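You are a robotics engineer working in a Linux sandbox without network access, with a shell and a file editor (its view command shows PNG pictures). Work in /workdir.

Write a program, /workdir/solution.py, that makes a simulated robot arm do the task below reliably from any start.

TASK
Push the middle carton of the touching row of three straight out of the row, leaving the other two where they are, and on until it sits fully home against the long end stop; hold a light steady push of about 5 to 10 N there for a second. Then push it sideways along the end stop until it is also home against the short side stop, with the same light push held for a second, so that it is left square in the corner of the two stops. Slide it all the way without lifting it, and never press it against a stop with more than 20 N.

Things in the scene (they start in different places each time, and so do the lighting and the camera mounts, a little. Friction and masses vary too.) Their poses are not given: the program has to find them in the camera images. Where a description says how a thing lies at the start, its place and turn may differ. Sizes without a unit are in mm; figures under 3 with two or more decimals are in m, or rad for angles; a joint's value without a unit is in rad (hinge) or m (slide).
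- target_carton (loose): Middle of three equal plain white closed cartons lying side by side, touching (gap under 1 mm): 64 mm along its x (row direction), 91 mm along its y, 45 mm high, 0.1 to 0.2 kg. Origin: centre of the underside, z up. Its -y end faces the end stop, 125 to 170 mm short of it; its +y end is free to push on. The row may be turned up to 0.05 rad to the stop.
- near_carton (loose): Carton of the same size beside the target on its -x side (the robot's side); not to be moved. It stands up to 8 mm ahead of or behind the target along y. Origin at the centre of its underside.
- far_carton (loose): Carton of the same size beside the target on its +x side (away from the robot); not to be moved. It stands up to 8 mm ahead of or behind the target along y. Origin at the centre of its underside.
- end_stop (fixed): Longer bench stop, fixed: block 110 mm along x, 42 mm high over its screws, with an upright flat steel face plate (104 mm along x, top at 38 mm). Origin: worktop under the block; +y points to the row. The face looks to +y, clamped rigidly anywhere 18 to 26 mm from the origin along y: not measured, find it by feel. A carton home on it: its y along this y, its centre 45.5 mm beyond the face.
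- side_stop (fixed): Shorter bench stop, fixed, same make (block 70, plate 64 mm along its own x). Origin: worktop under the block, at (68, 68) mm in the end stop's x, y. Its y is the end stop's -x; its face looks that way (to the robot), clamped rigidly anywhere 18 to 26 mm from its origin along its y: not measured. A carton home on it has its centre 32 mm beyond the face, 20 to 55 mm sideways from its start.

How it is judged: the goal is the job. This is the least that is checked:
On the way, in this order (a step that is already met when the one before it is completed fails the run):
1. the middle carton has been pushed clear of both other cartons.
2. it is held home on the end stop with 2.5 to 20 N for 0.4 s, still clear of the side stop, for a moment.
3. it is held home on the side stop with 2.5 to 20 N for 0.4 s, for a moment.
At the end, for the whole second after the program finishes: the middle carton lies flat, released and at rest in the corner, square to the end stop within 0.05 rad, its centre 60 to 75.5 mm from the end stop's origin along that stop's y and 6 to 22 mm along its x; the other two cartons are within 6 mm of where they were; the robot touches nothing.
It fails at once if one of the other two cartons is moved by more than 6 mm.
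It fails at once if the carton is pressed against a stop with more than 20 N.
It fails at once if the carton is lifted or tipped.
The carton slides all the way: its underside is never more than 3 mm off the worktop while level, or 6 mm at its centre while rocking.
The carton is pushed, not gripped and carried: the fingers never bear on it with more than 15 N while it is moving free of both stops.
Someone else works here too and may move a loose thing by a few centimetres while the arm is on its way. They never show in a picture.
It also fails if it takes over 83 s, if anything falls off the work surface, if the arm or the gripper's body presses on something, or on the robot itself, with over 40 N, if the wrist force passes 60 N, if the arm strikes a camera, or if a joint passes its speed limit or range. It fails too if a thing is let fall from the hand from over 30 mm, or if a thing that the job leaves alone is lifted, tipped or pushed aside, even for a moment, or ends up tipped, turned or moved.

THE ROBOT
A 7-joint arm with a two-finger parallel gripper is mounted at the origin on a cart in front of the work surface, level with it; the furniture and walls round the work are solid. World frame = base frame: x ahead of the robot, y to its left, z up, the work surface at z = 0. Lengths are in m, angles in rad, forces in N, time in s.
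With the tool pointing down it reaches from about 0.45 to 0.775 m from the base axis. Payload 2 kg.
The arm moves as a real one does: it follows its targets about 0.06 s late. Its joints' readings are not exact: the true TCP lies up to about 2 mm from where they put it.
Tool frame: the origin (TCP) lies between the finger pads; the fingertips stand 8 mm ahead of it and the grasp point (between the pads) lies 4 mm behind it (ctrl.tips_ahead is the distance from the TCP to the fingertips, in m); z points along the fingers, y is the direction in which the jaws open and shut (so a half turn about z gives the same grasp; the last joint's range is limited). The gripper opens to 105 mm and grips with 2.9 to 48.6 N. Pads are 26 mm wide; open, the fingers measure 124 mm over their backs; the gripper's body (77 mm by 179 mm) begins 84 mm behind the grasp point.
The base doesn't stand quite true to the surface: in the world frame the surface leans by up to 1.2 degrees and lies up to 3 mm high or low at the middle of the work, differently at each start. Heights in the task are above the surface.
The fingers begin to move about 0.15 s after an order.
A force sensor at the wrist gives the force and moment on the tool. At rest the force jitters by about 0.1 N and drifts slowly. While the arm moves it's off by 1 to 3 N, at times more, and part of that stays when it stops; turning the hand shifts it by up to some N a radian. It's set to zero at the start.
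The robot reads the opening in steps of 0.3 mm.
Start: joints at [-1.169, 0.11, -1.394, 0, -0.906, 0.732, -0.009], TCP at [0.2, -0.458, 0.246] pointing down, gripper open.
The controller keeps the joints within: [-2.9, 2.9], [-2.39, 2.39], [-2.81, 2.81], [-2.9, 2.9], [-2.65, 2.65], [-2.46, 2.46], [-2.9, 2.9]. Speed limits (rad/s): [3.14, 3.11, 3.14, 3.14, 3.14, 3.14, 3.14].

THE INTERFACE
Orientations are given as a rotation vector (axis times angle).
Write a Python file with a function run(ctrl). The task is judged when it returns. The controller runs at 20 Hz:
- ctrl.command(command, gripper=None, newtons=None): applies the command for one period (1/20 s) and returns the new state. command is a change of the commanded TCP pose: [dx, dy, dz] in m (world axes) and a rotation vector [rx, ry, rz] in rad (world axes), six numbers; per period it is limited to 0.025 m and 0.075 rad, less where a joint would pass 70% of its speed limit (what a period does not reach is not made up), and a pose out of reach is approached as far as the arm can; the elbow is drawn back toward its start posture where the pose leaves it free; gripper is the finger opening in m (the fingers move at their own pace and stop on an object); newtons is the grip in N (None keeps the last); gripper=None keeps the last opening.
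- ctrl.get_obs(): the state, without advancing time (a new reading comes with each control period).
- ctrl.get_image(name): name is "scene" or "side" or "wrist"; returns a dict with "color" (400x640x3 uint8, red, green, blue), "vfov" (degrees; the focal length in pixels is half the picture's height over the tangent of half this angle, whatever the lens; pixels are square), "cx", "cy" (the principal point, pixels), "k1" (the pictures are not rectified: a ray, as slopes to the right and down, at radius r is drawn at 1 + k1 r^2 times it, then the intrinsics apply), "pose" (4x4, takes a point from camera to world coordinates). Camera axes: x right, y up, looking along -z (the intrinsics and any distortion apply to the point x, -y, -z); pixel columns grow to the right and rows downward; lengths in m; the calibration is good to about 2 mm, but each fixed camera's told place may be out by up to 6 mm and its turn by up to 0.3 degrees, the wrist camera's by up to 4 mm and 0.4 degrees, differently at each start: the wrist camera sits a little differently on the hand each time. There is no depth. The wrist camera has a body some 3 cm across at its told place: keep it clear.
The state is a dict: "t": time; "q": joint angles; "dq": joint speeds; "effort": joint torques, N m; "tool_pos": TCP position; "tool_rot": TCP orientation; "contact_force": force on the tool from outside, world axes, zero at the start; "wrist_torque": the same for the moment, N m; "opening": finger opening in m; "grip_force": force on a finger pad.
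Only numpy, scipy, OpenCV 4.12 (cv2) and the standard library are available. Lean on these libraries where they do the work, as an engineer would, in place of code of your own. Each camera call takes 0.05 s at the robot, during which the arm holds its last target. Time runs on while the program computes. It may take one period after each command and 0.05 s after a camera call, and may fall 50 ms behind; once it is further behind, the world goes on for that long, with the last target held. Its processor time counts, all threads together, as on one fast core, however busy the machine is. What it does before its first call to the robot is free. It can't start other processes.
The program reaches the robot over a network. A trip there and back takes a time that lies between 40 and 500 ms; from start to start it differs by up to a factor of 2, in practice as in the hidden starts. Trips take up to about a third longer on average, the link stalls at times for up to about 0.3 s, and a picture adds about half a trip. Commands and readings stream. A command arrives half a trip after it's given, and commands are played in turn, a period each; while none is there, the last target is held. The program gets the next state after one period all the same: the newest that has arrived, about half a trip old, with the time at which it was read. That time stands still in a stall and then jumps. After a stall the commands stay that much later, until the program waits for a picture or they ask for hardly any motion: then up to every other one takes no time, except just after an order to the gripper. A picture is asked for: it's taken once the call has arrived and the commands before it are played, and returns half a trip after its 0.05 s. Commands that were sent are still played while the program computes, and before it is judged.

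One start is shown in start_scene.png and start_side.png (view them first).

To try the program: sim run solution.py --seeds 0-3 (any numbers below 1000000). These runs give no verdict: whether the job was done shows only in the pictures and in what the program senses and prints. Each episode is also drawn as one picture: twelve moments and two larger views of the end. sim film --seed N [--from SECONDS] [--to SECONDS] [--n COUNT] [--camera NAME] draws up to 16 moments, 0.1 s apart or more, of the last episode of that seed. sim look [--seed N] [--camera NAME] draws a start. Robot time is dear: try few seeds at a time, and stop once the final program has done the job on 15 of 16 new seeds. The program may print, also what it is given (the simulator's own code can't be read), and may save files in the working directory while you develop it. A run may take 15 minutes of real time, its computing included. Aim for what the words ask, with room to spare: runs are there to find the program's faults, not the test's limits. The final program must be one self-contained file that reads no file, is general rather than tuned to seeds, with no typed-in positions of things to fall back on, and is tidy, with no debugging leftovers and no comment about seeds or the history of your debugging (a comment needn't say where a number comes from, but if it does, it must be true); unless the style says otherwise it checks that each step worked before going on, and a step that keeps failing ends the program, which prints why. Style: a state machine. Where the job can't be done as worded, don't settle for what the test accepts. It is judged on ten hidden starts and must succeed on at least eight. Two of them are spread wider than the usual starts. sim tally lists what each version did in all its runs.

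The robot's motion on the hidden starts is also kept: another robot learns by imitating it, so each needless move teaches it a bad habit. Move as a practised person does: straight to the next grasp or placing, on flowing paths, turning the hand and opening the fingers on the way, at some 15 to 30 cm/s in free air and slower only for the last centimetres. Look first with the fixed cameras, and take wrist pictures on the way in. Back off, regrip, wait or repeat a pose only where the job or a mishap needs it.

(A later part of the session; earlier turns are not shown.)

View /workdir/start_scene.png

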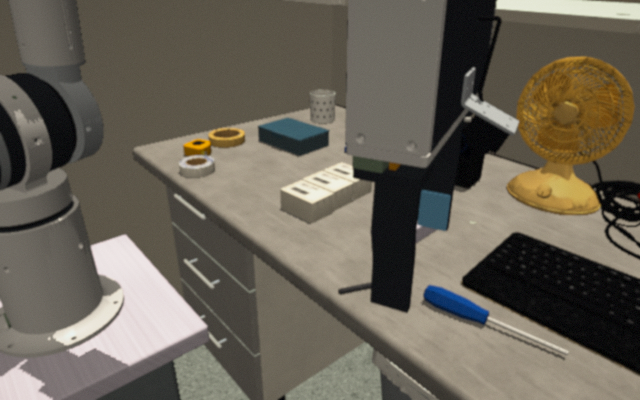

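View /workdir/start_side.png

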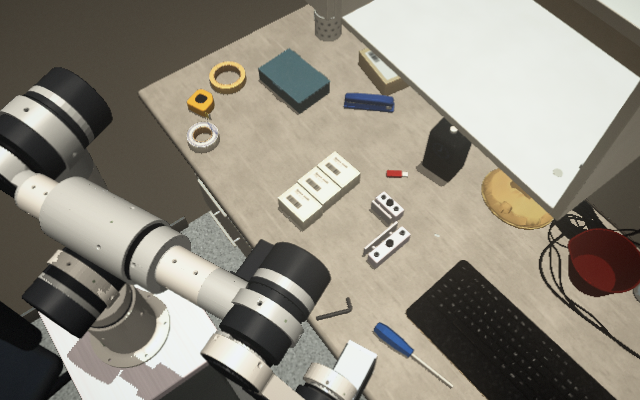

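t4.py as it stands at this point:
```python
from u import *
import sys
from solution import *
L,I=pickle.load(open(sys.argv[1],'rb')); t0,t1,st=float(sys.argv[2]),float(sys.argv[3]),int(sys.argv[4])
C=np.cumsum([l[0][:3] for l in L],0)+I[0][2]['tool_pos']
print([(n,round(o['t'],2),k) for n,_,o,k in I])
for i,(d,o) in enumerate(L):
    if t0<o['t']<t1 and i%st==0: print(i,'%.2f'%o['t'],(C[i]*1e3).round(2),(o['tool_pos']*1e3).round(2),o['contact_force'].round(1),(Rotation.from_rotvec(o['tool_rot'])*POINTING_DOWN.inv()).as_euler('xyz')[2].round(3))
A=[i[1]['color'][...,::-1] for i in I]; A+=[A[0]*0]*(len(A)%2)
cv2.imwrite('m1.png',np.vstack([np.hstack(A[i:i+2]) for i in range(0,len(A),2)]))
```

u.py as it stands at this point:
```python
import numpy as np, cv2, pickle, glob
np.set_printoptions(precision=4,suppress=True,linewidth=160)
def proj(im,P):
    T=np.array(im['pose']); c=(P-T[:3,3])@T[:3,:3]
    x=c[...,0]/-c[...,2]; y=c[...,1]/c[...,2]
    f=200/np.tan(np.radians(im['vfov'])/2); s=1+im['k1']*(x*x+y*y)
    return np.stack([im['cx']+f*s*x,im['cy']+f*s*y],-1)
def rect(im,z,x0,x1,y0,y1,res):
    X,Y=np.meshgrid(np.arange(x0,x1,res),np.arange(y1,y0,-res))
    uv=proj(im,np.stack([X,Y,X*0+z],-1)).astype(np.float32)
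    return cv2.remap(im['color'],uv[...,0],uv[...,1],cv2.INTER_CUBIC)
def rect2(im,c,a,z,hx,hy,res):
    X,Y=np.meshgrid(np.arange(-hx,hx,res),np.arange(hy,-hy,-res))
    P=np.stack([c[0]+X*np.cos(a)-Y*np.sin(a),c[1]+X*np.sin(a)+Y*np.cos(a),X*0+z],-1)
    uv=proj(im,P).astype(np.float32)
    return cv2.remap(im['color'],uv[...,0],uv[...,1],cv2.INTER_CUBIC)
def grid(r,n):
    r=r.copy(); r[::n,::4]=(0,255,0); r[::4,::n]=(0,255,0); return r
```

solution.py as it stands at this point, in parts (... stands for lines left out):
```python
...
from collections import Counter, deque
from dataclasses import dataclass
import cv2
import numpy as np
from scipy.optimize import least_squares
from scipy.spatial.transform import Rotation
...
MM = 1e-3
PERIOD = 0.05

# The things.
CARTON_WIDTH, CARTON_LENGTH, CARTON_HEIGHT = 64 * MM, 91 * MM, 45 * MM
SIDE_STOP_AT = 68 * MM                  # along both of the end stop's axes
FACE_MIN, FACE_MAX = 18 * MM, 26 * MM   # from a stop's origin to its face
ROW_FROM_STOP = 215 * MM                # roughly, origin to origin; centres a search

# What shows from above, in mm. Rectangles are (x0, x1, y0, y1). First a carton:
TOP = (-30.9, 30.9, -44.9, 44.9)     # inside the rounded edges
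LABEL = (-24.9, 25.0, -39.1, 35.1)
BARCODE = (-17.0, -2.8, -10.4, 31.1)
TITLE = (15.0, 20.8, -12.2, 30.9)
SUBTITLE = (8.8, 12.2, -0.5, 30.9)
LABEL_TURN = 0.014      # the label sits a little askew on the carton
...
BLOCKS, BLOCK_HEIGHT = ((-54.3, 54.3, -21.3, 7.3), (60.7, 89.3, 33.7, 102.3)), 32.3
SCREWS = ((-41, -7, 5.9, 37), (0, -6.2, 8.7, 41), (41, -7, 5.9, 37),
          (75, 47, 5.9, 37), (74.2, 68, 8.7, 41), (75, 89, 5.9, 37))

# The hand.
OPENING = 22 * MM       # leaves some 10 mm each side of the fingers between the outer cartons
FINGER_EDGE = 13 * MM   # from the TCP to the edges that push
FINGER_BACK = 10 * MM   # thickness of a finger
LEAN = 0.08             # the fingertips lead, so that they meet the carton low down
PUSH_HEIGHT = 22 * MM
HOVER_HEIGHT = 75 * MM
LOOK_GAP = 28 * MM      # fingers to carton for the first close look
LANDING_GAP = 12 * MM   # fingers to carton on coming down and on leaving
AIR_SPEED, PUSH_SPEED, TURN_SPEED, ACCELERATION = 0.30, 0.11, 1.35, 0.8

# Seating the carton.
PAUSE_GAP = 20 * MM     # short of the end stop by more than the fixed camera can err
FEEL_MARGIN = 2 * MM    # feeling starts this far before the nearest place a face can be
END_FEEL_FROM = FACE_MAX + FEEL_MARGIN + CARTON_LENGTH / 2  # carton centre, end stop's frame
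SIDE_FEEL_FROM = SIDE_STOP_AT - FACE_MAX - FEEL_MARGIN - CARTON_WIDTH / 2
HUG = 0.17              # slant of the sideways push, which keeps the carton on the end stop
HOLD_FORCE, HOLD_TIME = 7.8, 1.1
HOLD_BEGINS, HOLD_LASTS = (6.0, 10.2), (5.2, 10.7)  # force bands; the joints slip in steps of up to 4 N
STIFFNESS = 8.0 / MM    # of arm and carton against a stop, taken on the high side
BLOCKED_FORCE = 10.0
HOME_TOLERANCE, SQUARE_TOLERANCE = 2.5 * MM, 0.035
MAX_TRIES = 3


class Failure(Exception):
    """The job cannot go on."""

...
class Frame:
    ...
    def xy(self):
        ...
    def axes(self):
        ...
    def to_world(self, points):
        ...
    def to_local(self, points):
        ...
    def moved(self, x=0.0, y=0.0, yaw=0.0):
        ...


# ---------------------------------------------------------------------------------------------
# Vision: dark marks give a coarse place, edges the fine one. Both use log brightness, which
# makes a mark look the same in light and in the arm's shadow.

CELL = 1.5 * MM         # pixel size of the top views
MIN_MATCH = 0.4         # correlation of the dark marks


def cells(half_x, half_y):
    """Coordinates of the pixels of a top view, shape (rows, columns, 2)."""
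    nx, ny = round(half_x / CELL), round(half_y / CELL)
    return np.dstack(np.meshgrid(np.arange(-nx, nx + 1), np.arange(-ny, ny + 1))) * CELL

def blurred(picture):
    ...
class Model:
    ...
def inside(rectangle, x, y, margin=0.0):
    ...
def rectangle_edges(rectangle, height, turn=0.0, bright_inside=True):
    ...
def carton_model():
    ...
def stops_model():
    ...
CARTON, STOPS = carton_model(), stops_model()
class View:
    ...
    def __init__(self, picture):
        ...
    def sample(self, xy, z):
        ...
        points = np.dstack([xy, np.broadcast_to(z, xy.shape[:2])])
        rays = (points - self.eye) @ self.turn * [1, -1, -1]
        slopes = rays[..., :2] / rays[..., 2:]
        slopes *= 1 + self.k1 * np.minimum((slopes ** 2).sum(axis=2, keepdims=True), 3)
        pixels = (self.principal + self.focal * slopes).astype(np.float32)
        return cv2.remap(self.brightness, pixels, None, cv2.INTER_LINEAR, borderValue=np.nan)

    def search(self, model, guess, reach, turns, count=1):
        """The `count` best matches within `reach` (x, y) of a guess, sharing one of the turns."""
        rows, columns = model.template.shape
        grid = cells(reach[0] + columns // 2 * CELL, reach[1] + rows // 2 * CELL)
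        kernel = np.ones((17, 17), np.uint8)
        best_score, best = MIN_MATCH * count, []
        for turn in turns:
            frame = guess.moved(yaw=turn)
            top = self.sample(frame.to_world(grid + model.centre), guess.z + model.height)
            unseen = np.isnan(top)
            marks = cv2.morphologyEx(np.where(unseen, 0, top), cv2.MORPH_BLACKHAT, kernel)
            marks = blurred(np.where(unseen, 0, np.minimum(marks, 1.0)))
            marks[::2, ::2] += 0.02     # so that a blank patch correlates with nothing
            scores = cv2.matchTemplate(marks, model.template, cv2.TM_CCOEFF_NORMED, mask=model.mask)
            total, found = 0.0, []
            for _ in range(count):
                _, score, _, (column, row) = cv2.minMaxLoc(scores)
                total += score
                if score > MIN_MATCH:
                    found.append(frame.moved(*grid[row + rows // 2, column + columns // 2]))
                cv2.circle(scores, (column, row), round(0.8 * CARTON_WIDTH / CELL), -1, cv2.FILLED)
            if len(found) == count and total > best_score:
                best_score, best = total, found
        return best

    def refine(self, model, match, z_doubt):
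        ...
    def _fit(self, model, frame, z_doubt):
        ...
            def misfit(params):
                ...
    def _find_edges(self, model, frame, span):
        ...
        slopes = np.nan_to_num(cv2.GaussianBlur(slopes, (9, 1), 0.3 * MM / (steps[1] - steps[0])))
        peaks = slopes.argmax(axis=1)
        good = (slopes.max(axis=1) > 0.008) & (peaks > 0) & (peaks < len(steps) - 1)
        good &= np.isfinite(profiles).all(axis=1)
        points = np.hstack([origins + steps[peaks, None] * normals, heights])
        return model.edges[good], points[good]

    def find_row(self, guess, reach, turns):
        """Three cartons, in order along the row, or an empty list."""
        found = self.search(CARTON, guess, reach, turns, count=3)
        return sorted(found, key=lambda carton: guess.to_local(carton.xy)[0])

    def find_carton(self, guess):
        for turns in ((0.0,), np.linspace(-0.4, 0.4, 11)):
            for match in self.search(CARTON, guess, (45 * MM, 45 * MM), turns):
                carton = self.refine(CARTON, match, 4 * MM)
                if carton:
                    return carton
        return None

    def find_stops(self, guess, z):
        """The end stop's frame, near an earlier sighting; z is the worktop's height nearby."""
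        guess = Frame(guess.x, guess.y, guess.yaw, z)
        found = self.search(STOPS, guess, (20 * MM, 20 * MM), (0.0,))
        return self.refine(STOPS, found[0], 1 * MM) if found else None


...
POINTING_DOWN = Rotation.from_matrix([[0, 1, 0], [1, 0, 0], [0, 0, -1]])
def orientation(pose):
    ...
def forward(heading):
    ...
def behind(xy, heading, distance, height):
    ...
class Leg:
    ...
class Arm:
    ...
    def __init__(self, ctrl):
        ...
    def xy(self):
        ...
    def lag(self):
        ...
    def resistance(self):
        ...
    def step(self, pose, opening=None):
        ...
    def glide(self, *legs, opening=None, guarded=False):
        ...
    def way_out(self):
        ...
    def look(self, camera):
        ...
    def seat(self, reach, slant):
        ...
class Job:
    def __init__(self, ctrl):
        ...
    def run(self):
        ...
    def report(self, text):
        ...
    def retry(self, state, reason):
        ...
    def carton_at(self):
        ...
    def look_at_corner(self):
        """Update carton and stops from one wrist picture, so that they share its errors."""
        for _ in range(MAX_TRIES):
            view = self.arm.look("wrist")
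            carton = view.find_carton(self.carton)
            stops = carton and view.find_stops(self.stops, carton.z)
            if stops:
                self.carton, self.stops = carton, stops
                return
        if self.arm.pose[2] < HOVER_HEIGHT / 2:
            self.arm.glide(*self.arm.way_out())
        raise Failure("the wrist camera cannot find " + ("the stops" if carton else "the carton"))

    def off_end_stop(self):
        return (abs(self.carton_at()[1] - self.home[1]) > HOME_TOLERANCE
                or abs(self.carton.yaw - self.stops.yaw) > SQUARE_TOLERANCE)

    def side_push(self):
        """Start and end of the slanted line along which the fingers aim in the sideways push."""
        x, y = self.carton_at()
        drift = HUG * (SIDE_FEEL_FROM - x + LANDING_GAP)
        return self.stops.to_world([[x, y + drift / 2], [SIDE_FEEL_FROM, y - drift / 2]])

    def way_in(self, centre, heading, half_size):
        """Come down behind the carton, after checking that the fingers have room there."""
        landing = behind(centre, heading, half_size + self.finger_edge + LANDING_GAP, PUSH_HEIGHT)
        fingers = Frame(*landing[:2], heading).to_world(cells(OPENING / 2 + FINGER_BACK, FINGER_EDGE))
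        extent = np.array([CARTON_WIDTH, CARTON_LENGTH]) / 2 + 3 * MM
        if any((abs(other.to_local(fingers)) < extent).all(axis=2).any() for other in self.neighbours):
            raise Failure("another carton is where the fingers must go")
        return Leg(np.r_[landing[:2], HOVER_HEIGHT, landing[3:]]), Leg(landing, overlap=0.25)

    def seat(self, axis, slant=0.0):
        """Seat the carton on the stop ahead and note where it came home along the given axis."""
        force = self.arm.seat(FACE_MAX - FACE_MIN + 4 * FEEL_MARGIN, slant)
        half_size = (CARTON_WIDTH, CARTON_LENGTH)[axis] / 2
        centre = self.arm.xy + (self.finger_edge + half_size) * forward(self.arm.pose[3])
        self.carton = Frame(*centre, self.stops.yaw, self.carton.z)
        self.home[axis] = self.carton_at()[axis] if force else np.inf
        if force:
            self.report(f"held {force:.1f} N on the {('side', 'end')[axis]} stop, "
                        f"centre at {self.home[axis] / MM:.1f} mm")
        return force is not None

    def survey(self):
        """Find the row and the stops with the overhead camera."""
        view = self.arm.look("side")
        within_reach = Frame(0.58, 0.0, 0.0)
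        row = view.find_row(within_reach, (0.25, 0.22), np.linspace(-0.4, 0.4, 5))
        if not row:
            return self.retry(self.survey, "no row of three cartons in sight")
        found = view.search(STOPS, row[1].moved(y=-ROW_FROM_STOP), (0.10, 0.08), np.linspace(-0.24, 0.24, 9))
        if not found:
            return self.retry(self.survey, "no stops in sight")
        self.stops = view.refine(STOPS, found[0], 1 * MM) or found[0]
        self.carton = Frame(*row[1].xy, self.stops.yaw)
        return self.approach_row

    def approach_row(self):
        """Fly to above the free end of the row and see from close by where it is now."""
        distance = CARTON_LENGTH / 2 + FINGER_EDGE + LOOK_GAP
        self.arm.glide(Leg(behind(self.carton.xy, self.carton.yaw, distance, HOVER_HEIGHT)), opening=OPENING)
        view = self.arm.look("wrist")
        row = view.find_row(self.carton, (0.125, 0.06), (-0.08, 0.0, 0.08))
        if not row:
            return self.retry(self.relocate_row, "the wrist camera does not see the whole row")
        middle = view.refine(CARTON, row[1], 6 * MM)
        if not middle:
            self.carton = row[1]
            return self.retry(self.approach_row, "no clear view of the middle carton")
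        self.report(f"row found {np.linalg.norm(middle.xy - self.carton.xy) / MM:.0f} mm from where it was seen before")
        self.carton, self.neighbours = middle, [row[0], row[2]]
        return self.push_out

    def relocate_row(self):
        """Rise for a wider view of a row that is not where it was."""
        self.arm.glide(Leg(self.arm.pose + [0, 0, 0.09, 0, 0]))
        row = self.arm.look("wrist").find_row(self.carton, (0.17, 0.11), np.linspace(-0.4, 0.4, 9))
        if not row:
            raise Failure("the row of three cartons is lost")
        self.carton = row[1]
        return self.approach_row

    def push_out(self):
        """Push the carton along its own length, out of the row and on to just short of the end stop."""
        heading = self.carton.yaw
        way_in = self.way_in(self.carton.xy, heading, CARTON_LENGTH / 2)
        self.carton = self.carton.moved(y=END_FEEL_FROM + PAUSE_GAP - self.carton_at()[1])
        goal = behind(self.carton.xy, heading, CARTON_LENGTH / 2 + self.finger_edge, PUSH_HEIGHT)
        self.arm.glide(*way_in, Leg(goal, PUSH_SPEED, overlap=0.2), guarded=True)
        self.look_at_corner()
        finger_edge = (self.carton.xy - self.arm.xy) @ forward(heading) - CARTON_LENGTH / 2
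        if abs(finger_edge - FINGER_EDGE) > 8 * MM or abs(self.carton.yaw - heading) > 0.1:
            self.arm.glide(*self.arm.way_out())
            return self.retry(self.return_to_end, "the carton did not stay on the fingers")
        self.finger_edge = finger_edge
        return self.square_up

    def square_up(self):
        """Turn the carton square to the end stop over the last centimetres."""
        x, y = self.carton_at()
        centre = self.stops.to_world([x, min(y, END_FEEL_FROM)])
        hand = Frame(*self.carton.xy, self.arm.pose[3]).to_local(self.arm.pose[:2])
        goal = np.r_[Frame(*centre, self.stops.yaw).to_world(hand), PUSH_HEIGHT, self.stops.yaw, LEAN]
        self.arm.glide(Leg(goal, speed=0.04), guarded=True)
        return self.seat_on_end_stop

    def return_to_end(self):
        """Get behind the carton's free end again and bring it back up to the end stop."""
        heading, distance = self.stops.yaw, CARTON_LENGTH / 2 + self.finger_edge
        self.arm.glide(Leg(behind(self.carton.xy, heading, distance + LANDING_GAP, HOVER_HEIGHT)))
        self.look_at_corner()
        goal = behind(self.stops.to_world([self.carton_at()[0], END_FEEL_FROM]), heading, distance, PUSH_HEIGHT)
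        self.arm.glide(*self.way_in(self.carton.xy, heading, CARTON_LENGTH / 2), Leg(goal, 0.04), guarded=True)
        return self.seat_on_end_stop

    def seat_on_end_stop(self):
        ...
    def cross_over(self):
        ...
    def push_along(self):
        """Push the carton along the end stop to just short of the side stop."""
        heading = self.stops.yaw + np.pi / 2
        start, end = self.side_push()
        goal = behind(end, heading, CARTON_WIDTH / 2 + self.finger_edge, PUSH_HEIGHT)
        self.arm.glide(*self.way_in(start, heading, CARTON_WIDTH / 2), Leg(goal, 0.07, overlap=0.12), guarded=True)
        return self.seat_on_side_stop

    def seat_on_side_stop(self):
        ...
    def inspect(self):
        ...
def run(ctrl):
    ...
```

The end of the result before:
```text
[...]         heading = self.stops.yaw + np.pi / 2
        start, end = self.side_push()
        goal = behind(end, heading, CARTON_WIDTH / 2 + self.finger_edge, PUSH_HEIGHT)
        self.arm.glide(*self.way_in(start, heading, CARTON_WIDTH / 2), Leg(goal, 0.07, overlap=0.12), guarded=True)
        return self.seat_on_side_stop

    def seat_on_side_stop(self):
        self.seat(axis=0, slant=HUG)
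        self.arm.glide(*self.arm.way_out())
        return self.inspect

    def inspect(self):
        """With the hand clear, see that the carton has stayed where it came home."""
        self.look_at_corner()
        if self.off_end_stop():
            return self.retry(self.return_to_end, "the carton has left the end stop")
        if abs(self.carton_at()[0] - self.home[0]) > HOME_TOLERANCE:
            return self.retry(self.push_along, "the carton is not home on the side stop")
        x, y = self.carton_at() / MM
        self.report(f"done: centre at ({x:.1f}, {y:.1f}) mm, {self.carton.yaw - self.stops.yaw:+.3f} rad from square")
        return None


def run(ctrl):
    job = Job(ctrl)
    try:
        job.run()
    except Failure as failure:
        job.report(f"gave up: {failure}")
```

```bash
cd /workdir; python3 t4.py d/r_0.08425.pkl 0 0 1; cp m1.png m2.png; python3 t4.py d/r_0.07033.pkl 0 0 1; python3 t7.py d/r_0.07033.pkl d/r_0.08425.pkl; python3 -c "
from u import *
from solution import *
L,I=pickle.load(open('d/r_0.07033.pkl','rb'));print(View(I[0][1]).find_row(Frame(.58,0,0),(.25,.22),np.linspace(-.4,.4,5)))"; sim film --seed 31 --from 0 --to 4.5 --n 16 --camera side
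```

View /workdir/m1.png

View /workdir/m2.png

```text
[('side', 0.27, 0), ('wrist', 4.08, 65), ('wrist', 6.92, 113), ('wrist', 16.1, 287), ('wrist', 23.83, 432)]
[('side', 0.22, 0), ('wrist', 4.12, 68), ('wrist', 7.13, 121), ('wrist', 14.78, 265), ('wrist', 21.9, 399)]
d/r_0.07033.pkl
  side [0.95 0.95 0.63] 0.93 True
   0 c [589.3 -56.5   3.6   2.4] [65.1  0.8  0.1  1.1] s [nan nan nan nan] [nan nan nan nan] minscore 0.50 [np.float64(133.0), np.float64(0.0)]
   1 c [ 530.6 -178.8    3.8    1.1] [0.  0.  0.  0.1] s [ 536.2 -264.6   -2.5    3.5] [0.  0.  0.  0.1] minscore 0.55 [np.float64(110.0), np.float64(71.0)]
   2 c [ 533.8 -195.8   -2.4    0.3] [0. 0. 0. 0.] s [ 541.1 -266.7   -1.6    2.3] [0.  0.  0.  0.1] minscore 0.89 [np.float64(133.0), np.float64(161.0)]
   3 c [ 555.8 -196.1   -1.3    0.2] [0. 0. 0. 0.] s [ 541.3 -266.6   -1.4    1.8] [0.  0.  0.  0.1] minscore 0.91 [np.float64(133.0), np.float64(162.0)]
d/r_0.08425.pkl
  side [0.96 0.95 0.85] 0.88 True
   0 c [498.8 -37.    3.5  -1.7] [0. 0. 0. 0.] s [nan nan nan nan] [nan nan nan nan] minscore 0.84 [np.float64(133.0), np.float64(0.0)]
   1 c [ 503.9 -161.5    3.8   -1.2] [0. 0. 0. 0.] s [ 527.1 -255.2    3.3    4.5] [0.3 0.1 0.1 0.5] minscore 0.53 [np.float64(133.0), np.float64(59.0)]
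   2 c [ 501.5 -191.4    3.    -1.1] [0.  0.  0.  0.1] s [ 524.9 -256.     2.1    1.2] [0. 0. 0. 0.] minscore 0.91 [np.float64(132.0), np.float64(160.5)]
   3 c [ 536.7 -190.8    1.9   -0.1] [0.  0.  0.  0.1] s [ 525.1 -256.1    2.2    1.2] [0. 0. 0. 0.] minscore 0.90 [np.float64(130.0), np.float64(160.0)]
[Frame(x=np.float64(0.5185), y=np.float64(-0.0585), yaw=np.float64(0.0), z=0.0), Frame(x=np.float64(0.583), y=np.float64(-0.0585), yaw=np.float64(0.0), z=0.0), Frame(x=np.float64(0.6144999999999999), y=np.float64(-0.2205), yaw=np.float64(0.0), z=0.0)]
picture: /workdir/pics/part_0_31.png
```

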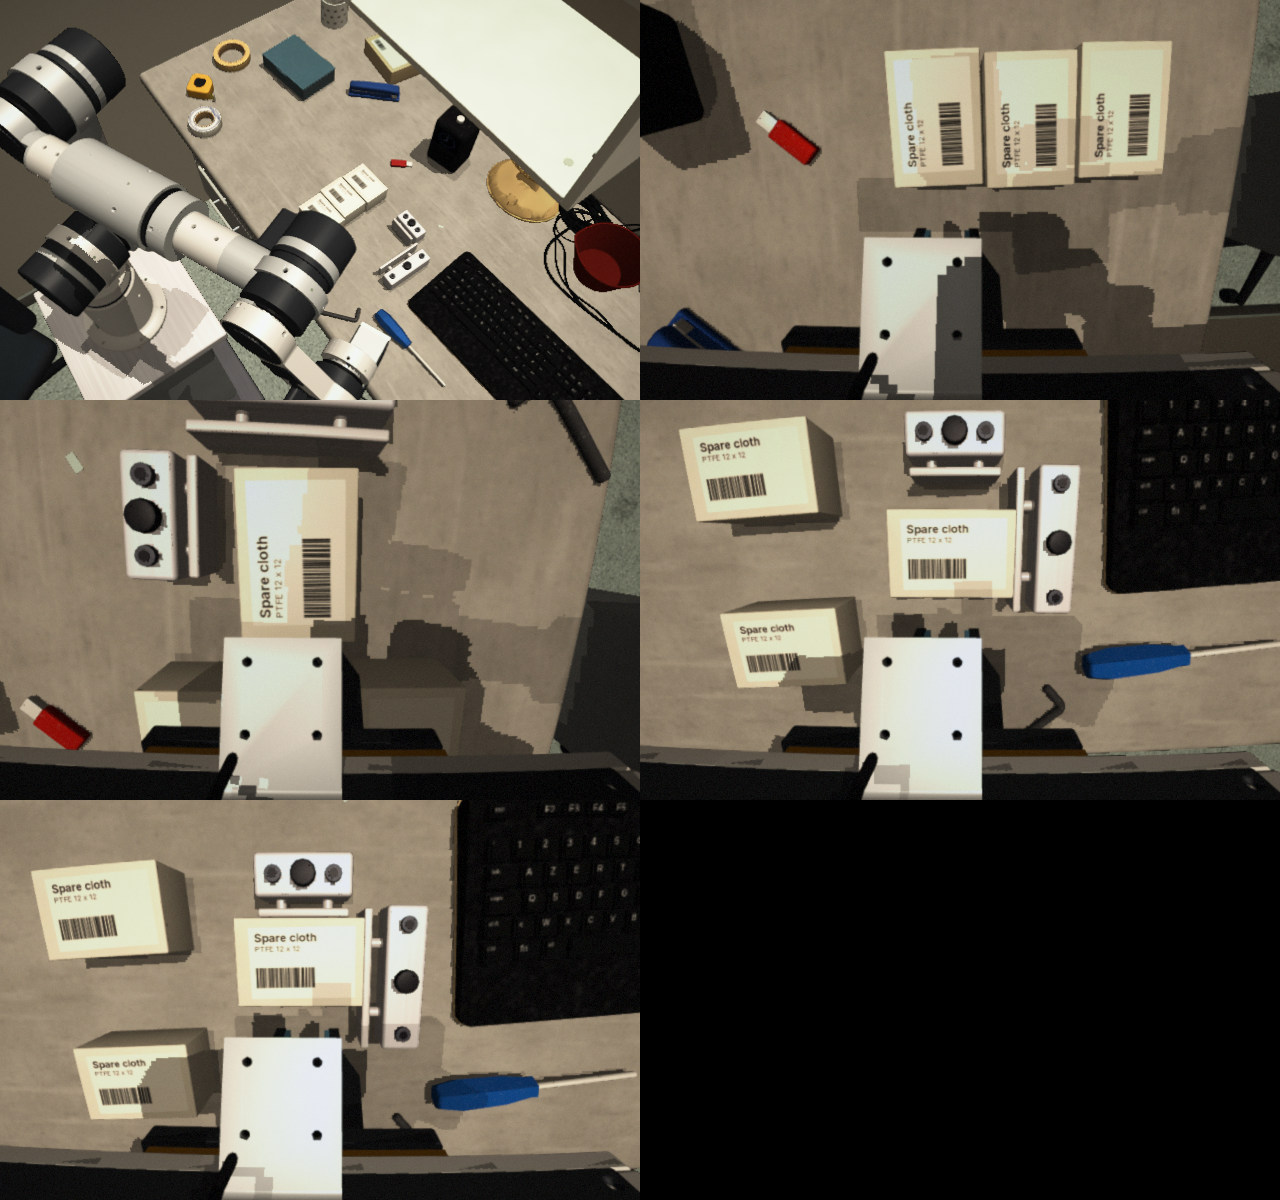

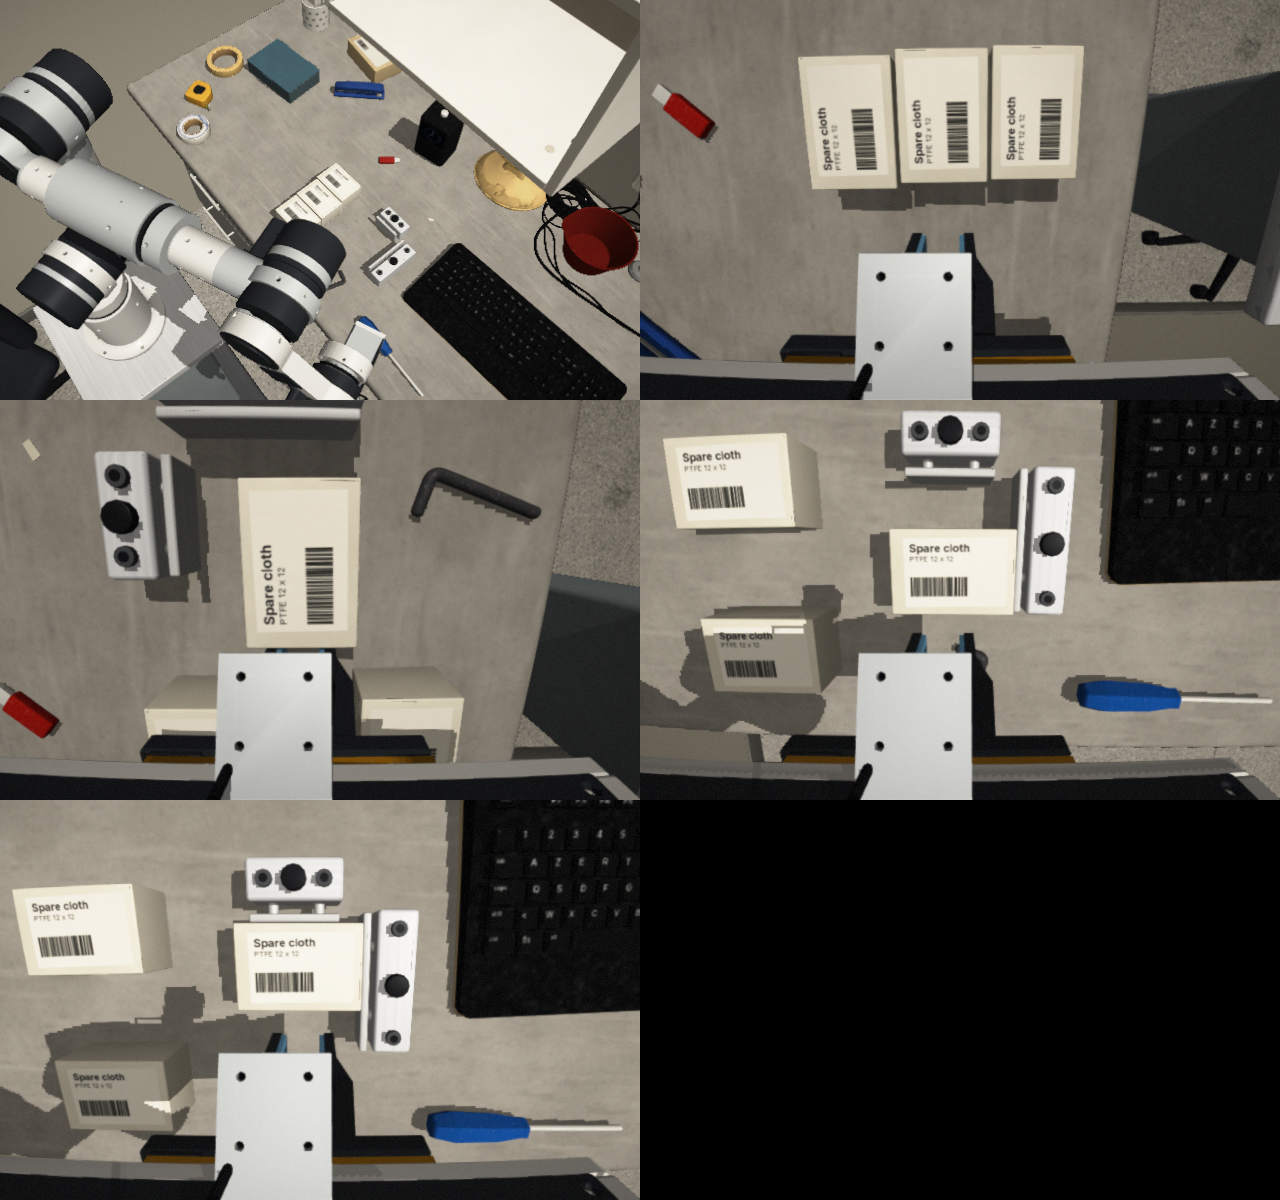

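```bash
cd /workdir; mkdir -p lk; for s in $(seq 100 163); do p=$(sim look --seed $s --camera side | awk '{print $2}'); mv $p lk/$s.png; done; python3 -c "
import cv2,numpy as np
A=[cv2.imread(f'lk/{s}.png')[120:320,250:460] for s in range(100,164)]
cv2.imwrite('m1.png',np.vstack([np.hstack(A[i:i+8]) for i in range(0,64,8)]))"
```

View /workdir/m1.png

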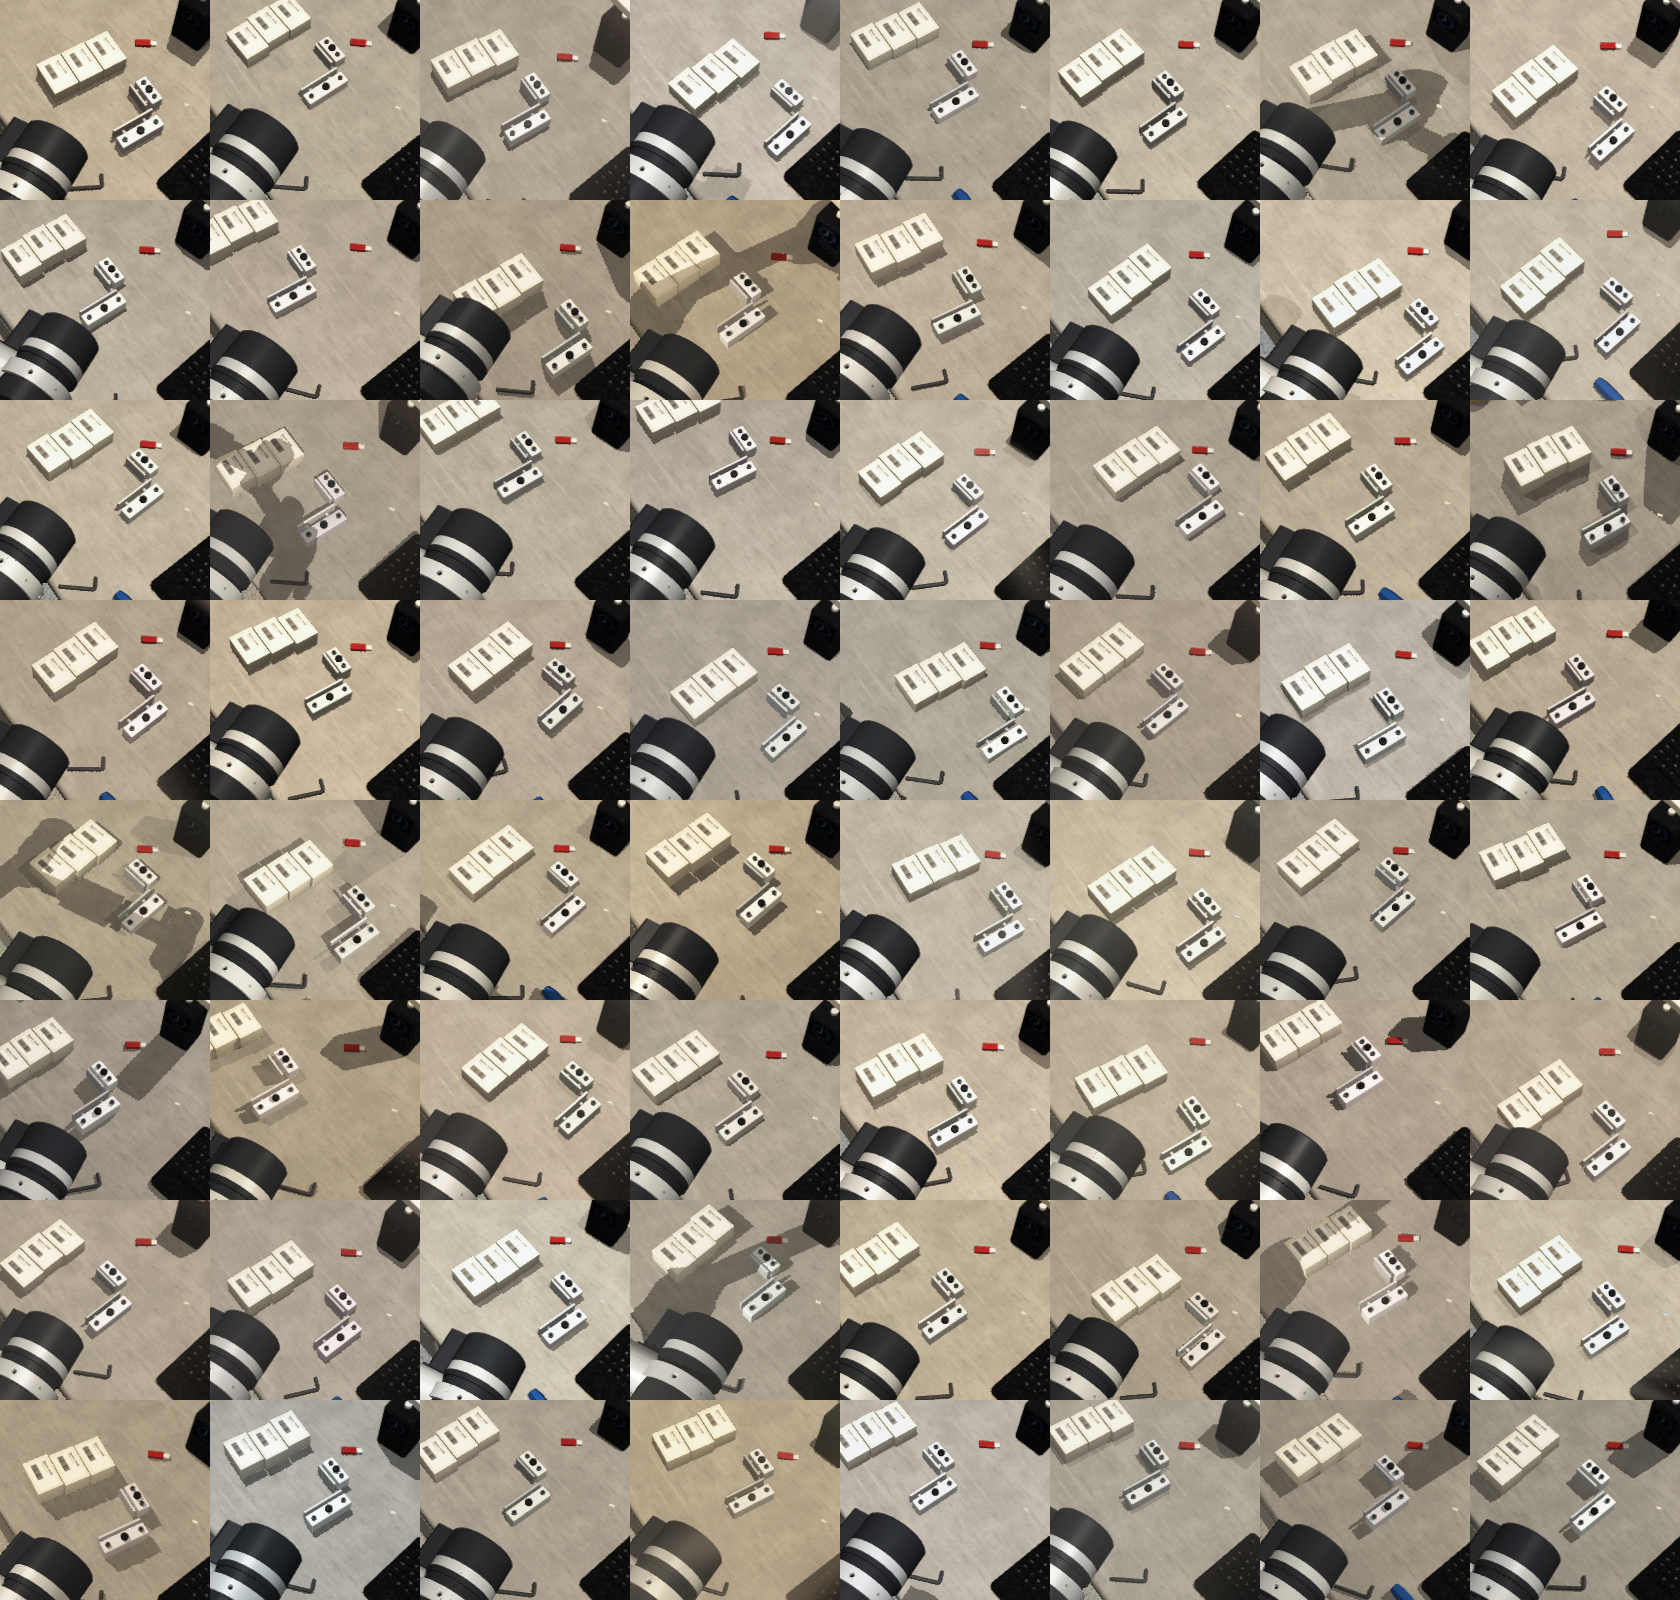

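```bash
cd /workdir; python3 - <<'E'
s=open('solution.py').read()
def rep(a,b,n=1):
    global s
    assert s.count(a)==n,(a,s.count(a))
    s=s.replace(a,b)
rep("""ROW_FROM_STOP = 215 * MM                # roughly, origin to origin; centres a search
""","""ROW_PITCH = CARTON_WIDTH + 0.5 * MM
START_ZONE = (-23.5 * MM, 215 * MM)     # middle of the range the task gives, in the end stop's frame
""")
rep("PUSH_HEIGHT = 22 * MM\n","PUSH_HEIGHT = 26 * MM   # of the TCP over the worktop: below the faces' tops, above small clutter\n")
rep("FEEL_MARGIN = 2 * MM    #","FEEL_MARGIN = 2.5 * MM  #")
rep("HOME_TOLERANCE, SQUARE_TOLERANCE = 2.5 * MM","HOME_TOLERANCE, SQUARE_TOLERANCE = 3 * MM")
rep("FACE_MAX - FACE_MIN + 4 * FEEL_MARGIN","FACE_MAX - FACE_MIN + 3 * FEEL_MARGIN")
rep("""    def search(self, model, guess, reach, turns, count=1):""","""    def search(self, model, guess, reach, turns=(0.0,), count=1, min_match=0.55):""")
rep("MIN_MATCH = 0.4         # correlation of the dark marks\n","")
s=s.replace("MIN_MATCH","min_match")
a=s.index("    def find_row"); b=s.index("    def find_carton")
s=s[:a]+'''    def survey(self):
        """The end stop's frame and, roughly, the middle carton's; None if the stops do not show.

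        The arm may hide part of the row, so the middle carton is placed from whichever of the
        three shows best, or, if none does, looked for where the task has it start.
        """
        within_reach = Frame(0.58, -0.1, 0.0)
        found = self.search(STOPS, within_reach, (0.2, 0.3), np.linspace(-0.4, 0.4, 9))
        found = found and self.search(STOPS, found[0], (8 * MM, 8 * MM), np.linspace(-0.09, 0.09, 7))
        stops = found and self.refine(STOPS, found[0], 1 * MM)
        if not stops:
            return None
        middle = stops.moved(*START_ZONE)
        for carton in self.search(CARTON, middle, (1.5 * ROW_PITCH, 50 * MM), min_match=0.7):
            x, y = middle.to_local(carton.xy)
            middle = middle.moved(x - ROW_PITCH * round(x / ROW_PITCH), y)
        return stops, middle

    def find_row(self, guess):
        """Three cartons, in order along the row, or an empty list."""
        found = self.search(CARTON, guess, (0.18, 0.08), (-0.1, 0.0, 0.1), count=3)
        return sorted(found, key=lambda carton: guess.to_local(carton.xy)[0])

'''+s[b:]
rep("""        found = self.search(STOPS, guess, (20 * MM, 20 * MM), (0.0,))
""","""        found = self.search(STOPS, guess, (20 * MM, 20 * MM), min_match=0.35)   # one stop may be out of view
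""")
a=s.index('''    def survey(self):
        """Find the row'''); b=s.index("    def push_out")
s=s[:a]+'''    def survey(self):
        """Find the stops and the row with the overhead camera."""
        found = self.arm.look("side").survey()
        if not found:
            return self.retry(self.clear_the_view, "the overhead camera does not see the stops")
        self.stops, self.carton = found
        return self.approach_row

    def clear_the_view(self):
        """Swing the arm about its base, away from the work, in case it hides the stops."""
        swing = -0.2
        xy = Frame(0.0, 0.0, swing).to_world(self.arm.pose[:2])
        self.arm.glide(Leg(np.r_[xy, self.arm.pose[2:]]))
        return self.survey

    def approach_row(self):
        """Fly to above the free end of the row and see from close by where it is now."""
        distance = CARTON_LENGTH / 2 + FINGER_EDGE + LOOK_GAP
        self.arm.glide(Leg(behind(self.carton.xy, self.carton.yaw, distance, HOVER_HEIGHT)), opening=OPENING)
        view = self.arm.look("wrist")
        matches = view.find_row(self.carton)
        if not matches:
            return self.retry(self.relocate_row, "the wrist camera does not see the whole row")
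        near, middle, far = (view.refine(CARTON, match, 6 * MM) for match in matches)
        if not (near and middle and far):
            self.carton = middle or matches[1]
            return self.retry(self.approach_row, "no clear view of all three cartons")
        self.report(f"row found {np.linalg.norm(middle.xy - self.carton.xy) / MM:.0f} mm from where it was expected")
        self.carton, self.neighbours = middle, [near, far]
        return self.push_out

    def relocate_row(self):
        """Rise for a wider view of a row that is not where it was."""
        self.arm.glide(Leg(self.arm.pose + np.r_[-0.04 * forward(self.arm.pose[3]), 0.09, 0, 0]))
        matches = self.arm.look("wrist").find_row(self.carton)
        if not matches:
            raise Failure("the row of three cartons is lost")
        self.carton = matches[1]
        return self.approach_row

'''+s[b:]
rep("""    def side_push(self):""","""    def push_height(self):
        return self.carton.z + PUSH_HEIGHT

    def side_push(self):""")
rep("LANDING_GAP, PUSH_HEIGHT)","LANDING_GAP, self.push_height())")
rep("self.finger_edge, PUSH_HEIGHT)","self.finger_edge, self.push_height())",2)
rep("""        goal = behind(self.stops.to_world([self.carton_at()[0], END_FEEL_FROM]), heading, distance, PUSH_HEIGHT)
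""","""        centre = self.stops.to_world([self.carton_at()[0], END_FEEL_FROM])
        goal = behind(centre, heading, distance, self.push_height())
""")
rep(".to_world(hand), PUSH_HEIGHT,",".to_world(hand), self.arm.pose[2],")
rep("self.arm.pose[2] < HOVER_HEIGHT / 2:","self.arm.pose[2] < CARTON_HEIGHT:")
open('solution.py','w').write(s)
E
cat > t10.py <<'E'
from u import *
from solution import *
import time
sc=[]
_m=cv2.minMaxLoc
def mm(a):
    r=_m(a); sc.append(r[1]); return r
cv2.minMaxLoc=mm
ims=[pickle.load(open(f,'rb'))[1][0][1] for f in sorted(glob.glob('d/r_*'))]
T=np.mean([i['pose'] for i in ims],0); U,_,V=np.linalg.svd(T[:3,:3]); T[:3,:3]=U@V
def show(n,im):
    sc.clear();t=time.process_time(); r=View(im).survey()
    print(n,r and (r[0].xy.round(3),round(r[0].yaw,2),(r[0].to_local(r[1].xy)*1e3).round()),np.sort(sc[:9])[::-1][[0,3,8]].round(2),round(max(sc[9:16] or [0]),2),round(sc[-1],2),'%.2fs'%(time.process_time()-t))
    return r
for k,im in enumerate(ims):
    r=show(k,im)
    if k<3:
      for cut in (-.03,.015,.055):
        j=dict(im); j['color']=im['color'].copy(); P=np.c_[r[0].to_world([[-.2,-.06],[cut,-.06],[cut,.3],[-.2,.3]]),[.04]*4]
        cv2.fillPoly(j['color'],[proj(im,P).astype(np.int32)],(35,35,35)); show('   cut %.3f'%cut,j)
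for s in range(100,164):
    im=dict(ims[0]); im['pose']=T; im['color']=cv2.imread(f'lk/{s}.png')[...,::-1]; show(s,im)
E
python3 t10.py
```

```text
0 (array([ 0.529, -0.269]), np.float64(-0.01), array([-15., 208.])) [0.93 0.49 0.45] 0.93 0.95 0.39s
   cut -0.030 (array([ 0.532, -0.268]), np.float64(-0.0), array([-15., 209.])) [0.84 0.49 0.45] 0.84 0.95 0.39s
   cut 0.015 (array([ 0.531, -0.268]), np.float64(-0.01), array([-14., 209.])) [0.64 0.49 0.44] 0.64 0.96 0.39s
   cut 0.055 (array([ 0.53 , -0.267]), np.float64(-0.01), array([-23., 215.])) [0.56 0.49 0.44] 0.56 0.35 0.39s
1 (array([ 0.526, -0.256]), np.float64(0.02), array([-25., 221.])) [0.89 0.5  0.44] 0.93 0.96 0.38s
   cut -0.030 (array([ 0.527, -0.255]), np.float64(0.03), array([-25., 221.])) [0.8  0.47 0.44] 0.84 0.96 0.38s
   cut 0.015 (array([ 0.527, -0.255]), np.float64(0.03), array([-25., 221.])) [0.62 0.46 0.43] 0.63 0.96 0.37s
   cut 0.055 (array([ 0.529, -0.256]), np.float64(0.05), array([-24., 215.])) [0.56 0.51 0.43] 0.55 0.56 0.39s
2 (array([ 0.564, -0.161]), np.float64(0.01), array([-20., 206.])) [0.89 0.55 0.45] 0.88 0.96 0.41s
   cut -0.030 (array([ 0.565, -0.161]), np.float64(0.01), array([-19., 203.])) [0.8  0.51 0.44] 0.79 0.96 0.38s
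   cut 0.015 (array([ 0.566, -0.16 ]), np.float64(0.02), array([-19., 203.])) [0.61 0.47 0.44] 0.6 0.96 0.39s
   cut 0.055 None [0.55 0.51 0.44] 0 0.51 0.34s
3 (array([ 0.564, -0.181]), np.float64(-0.04), array([-16., 207.])) [0.84 0.49 0.46] 0.94 0.95 0.37s
4 (array([ 0.555, -0.188]), np.float64(0.03), array([-22., 222.])) [0.88 0.48 0.47] 0.94 0.96 0.40s
5 (array([ 0.555, -0.174]), np.float64(-0.1), array([-16., 216.])) [0.93 0.52 0.46] 0.93 0.96 0.39s
6 (array([ 0.542, -0.147]), np.float64(-0.07), array([-29., 216.])) [0.83 0.47 0.42] 0.91 0.95 0.38s
100 (array([ 0.54, -0.22]), np.float64(-0.09), array([-21., 206.])) [0.92 0.47 0.42] 0.92 0.96 0.39s
101 (array([ 0.56 , -0.106]), np.float64(-0.03), array([-14., 197.])) [0.89 0.48 0.45] 0.92 0.96 0.37s
102 (array([ 0.502, -0.155]), np.float64(-0.09), array([-16., 209.])) [0.91 0.46 0.41] 0.9 0.96 0.37s
103 (array([ 0.559, -0.257]), np.float64(0.09), array([-21., 206.])) [0.92 0.46 0.43] 0.92 0.96 0.40s
104 (array([ 0.54 , -0.133]), np.float64(-0.08), array([-20., 221.])) [0.89 0.49 0.45] 0.93 0.96 0.39s
105 (array([ 0.51, -0.17]), np.float64(0.01), array([-22., 201.])) [0.92 0.5  0.41] 0.92 0.96 0.41s
106 (array([ 0.548, -0.199]), np.float64(-0.02), array([-27., 198.])) [0.92 0.52 0.47] 0.92 0.96 0.40s
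107 (array([ 0.532, -0.239]), np.float64(0.09), array([-29., 218.])) [0.94 0.49 0.45] 0.94 0.96 0.39s
108 (array([ 0.517, -0.12 ]), np.float64(-0.05), array([-25., 212.])) [0.81 0.52 0.41] 0.91 0.96 0.40s
109 (array([ 0.489, -0.078]), np.float64(-0.1), array([-23., 233.])) [0.91 0.48 0.44] 0.91 0.96 0.41s
110 (array([ 0.522, -0.272]), np.float64(-0.03), array([-31., 215.])) [0.87 0.47 0.42] 0.91 0.96 0.40s
111 (array([ 0.507, -0.164]), np.float64(0.0), array([-30., 209.])) [0.92 0.47 0.44] 0.91 0.96 0.41s
112 (array([ 0.519, -0.165]), np.float64(-0.16), array([-28., 227.])) [0.82 0.49 0.42] 0.92 0.96 0.40s
113 (array([ 0.558, -0.25 ]), np.float64(0.02), array([-33., 215.])) [0.87 0.5  0.46] 0.9 0.96 0.40s
114 (array([ 0.543, -0.289]), np.float64(0.02), array([-17., 200.])) [0.9  0.5  0.46] 0.94 0.96 0.39s
115 (array([ 0.55 , -0.236]), np.float64(0.1), array([-28., 215.])) [0.94 0.52 0.45] 0.93 0.96 0.39s
116 (array([ 0.593, -0.163]), np.float64(0.05), array([-27., 225.])) [0.83 0.47 0.45] 0.93 0.96 0.42s
117 (array([ 0.504, -0.171]), np.float64(-0.05), array([-28., 212.])) [0.78 0.54 0.43] 0.91 0.95 0.41s
118 (array([ 0.54 , -0.074]), np.float64(-0.06), array([-24., 225.])) [0.81 0.47 0.43] 0.88 0.96 0.40s
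119 (array([ 0.565, -0.058]), np.float64(-0.13), array([-22., 230.])) [0.9  0.48 0.44] 0.91 0.96 0.40s
120 (array([ 0.534, -0.184]), np.float64(0.04), array([-16., 212.])) [0.77 0.48 0.41] 0.9 0.96 0.39s
121 (array([ 0.585, -0.206]), np.float64(-0.0), array([-28., 197.])) [0.93 0.49 0.43] 0.93 0.96 0.40s
122 (array([ 0.504, -0.161]), np.float64(-0.04), array([-17., 220.])) [0.84 0.49 0.44] 0.9 0.96 0.40s
123 (array([ 0.547, -0.203]), np.float64(-0.1), array([-20., 222.])) [0.9  0.45 0.44] 0.9 0.97 0.39s
124 (array([ 0.561, -0.209]), np.float64(0.04), array([-25., 206.])) [0.78 0.47 0.46] 0.89 0.96 0.40s
125 (array([ 0.56 , -0.123]), np.float64(-0.1), array([-28., 206.])) [0.92 0.47 0.41] 0.92 0.96 0.37s
126 (array([ 0.578, -0.181]), np.float64(0.11), array([-22., 206.])) [0.9  0.5  0.43] 0.91 0.96 0.38s
127 (array([ 0.563, -0.248]), np.float64(0.09), array([-28., 203.])) [0.94 0.49 0.43] 0.93 0.97 0.38s
128 (array([ 0.571, -0.267]), np.float64(-0.06), array([-22., 203.])) [0.83 0.49 0.44] 0.93 0.96 0.38s
129 (array([ 0.527, -0.155]), np.float64(0.07), array([-16., 208.])) [0.89 0.51 0.46] 0.94 0.96 0.36s
130 (array([ 0.497, -0.213]), np.float64(-0.08), array([-19., 200.])) [0.9  0.48 0.42] 0.93 0.95 0.36s
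131 (array([ 0.506, -0.127]), np.float64(-0.07), array([-20., 219.])) [0.81 0.45 0.42] 0.9 0.96 0.35s
132 (array([ 0.575, -0.186]), np.float64(0.1), array([-14., 209.])) [0.93 0.54 0.46] 0.93 0.96 0.37s
133 (array([ 0.542, -0.242]), np.float64(-0.0), array([-22., 220.])) [0.93 0.48 0.46] 0.93 0.96 0.38s
134 (array([ 0.579, -0.189]), np.float64(0.1), array([-29., 209.])) [0.93 0.52 0.46] 0.93 0.97 0.39s
135 (array([ 0.57 , -0.151]), np.float64(0.1), array([-18., 216.])) [0.9  0.48 0.42] 0.9 0.97 0.39s
136 (array([ 0.581, -0.249]), np.float64(-0.1), array([-28., 220.])) [0.94 0.49 0.47] 0.93 0.96 0.39s
137 (array([ 0.549, -0.256]), np.float64(-0.0), array([-31., 214.])) [0.94 0.48 0.45] 0.94 0.96 0.38s
138 (array([ 0.575, -0.162]), np.float64(0.11), array([-31., 224.])) [0.91 0.52 0.47] 0.91 0.96 0.41s
139 (array([ 0.503, -0.161]), np.float64(-0.12), array([-17., 233.])) [0.91 0.5  0.43] 0.9 0.96 0.43s
140 (array([ 0.503, -0.116]), np.float64(-0.01), array([-31., 224.])) [0.9  0.49 0.44] 0.9 0.96 0.41s
141 (array([ 0.458, -0.054]), np.float64(-0.07), array([-24., 227.])) [0.86 0.47 0.43] 0.93 0.96 0.40s
142 (array([ 0.597, -0.218]), np.float64(0.1), array([-25., 214.])) [0.93 0.48 0.43] 0.93 0.96 0.40s
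143 (array([ 0.508, -0.157]), np.float64(0.02), array([-25., 208.])) [0.89 0.51 0.44] 0.93 0.96 0.39s
144 (array([ 0.498, -0.182]), np.float64(-0.1), array([-23., 197.])) [0.94 0.52 0.43] 0.94 0.96 0.36s
145 (array([ 0.503, -0.257]), np.float64(-0.09), array([-27., 222.])) [0.93 0.49 0.44] 0.93 0.97 0.34s
146 (array([ 0.533, -0.085]), np.float64(-0.03), array([-31., 198.])) [0.89 0.48 0.44] 0.92 0.96 0.35s
147 (array([ 0.506, -0.259]), np.float64(0.04), array([-25., 198.])) [0.83 0.49 0.47] 0.94 0.96 0.34s
148 (array([ 0.517, -0.142]), np.float64(0.06), array([-22., 209.])) [0.85 0.5  0.42] 0.93 0.96 0.35s
149 (array([ 0.522, -0.209]), np.float64(0.04), array([-19., 218.])) [0.8  0.5  0.44] 0.9 0.96 0.34s
150 (array([ 0.556, -0.215]), np.float64(0.01), array([-27., 212.])) [0.95 0.54 0.44] 0.95 0.95 0.35s
151 (array([ 0.58, -0.15]), np.float64(0.06), array([-25., 209.])) [0.87 0.48 0.43] 0.93 0.96 0.37s
152 (array([ 0.494, -0.151]), np.float64(-0.0), array([-27., 226.])) [0.94 0.51 0.44] 0.94 0.96 0.36s
153 (array([ 0.548, -0.26 ]), np.float64(0.08), array([-14., 209.])) [0.91 0.52 0.45] 0.92 0.96 0.36s
154 (array([ 0.553, -0.148]), np.float64(-0.06), array([-16., 205.])) [0.81 0.5  0.44] 0.9 0.96 0.35s
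155 (array([ 0.528, -0.222]), np.float64(-0.02), array([-26., 203.])) [0.94 0.5  0.45] 0.94 0.95 0.35s
156 (array([ 0.504, -0.209]), np.float64(-0.17), array([-28., 203.])) [0.86 0.47 0.44] 0.91 0.97 0.38s
157 (array([ 0.537, -0.147]), np.float64(-0.05), array([-18., 221.])) [0.78 0.5  0.41] 0.92 0.96 0.41s
158 (array([ 0.522, -0.128]), np.float64(0.02), array([-31., 221.])) [0.89 0.48 0.46] 0.91 0.96 0.42s
159 (array([ 0.568, -0.122]), np.float64(-0.12), array([-30., 215.])) [0.91 0.47 0.45] 0.92 0.96 0.42s
160 (array([ 0.514, -0.088]), np.float64(-0.01), array([-22., 218.])) [0.93 0.48 0.45] 0.93 0.95 0.41s
161 (array([ 0.535, -0.074]), np.float64(-0.08), array([-25., 216.])) [0.87 0.48 0.44] 0.92 0.96 0.41s
162 (array([ 0.556, -0.155]), np.float64(0.04), array([-22., 221.])) [0.83 0.49 0.44] 0.92 0.96 0.41s
163 (array([ 0.542, -0.161]), np.float64(0.08), array([-25., 222.])) [0.9  0.48 0.43] 0.9 0.96 0.43s
```

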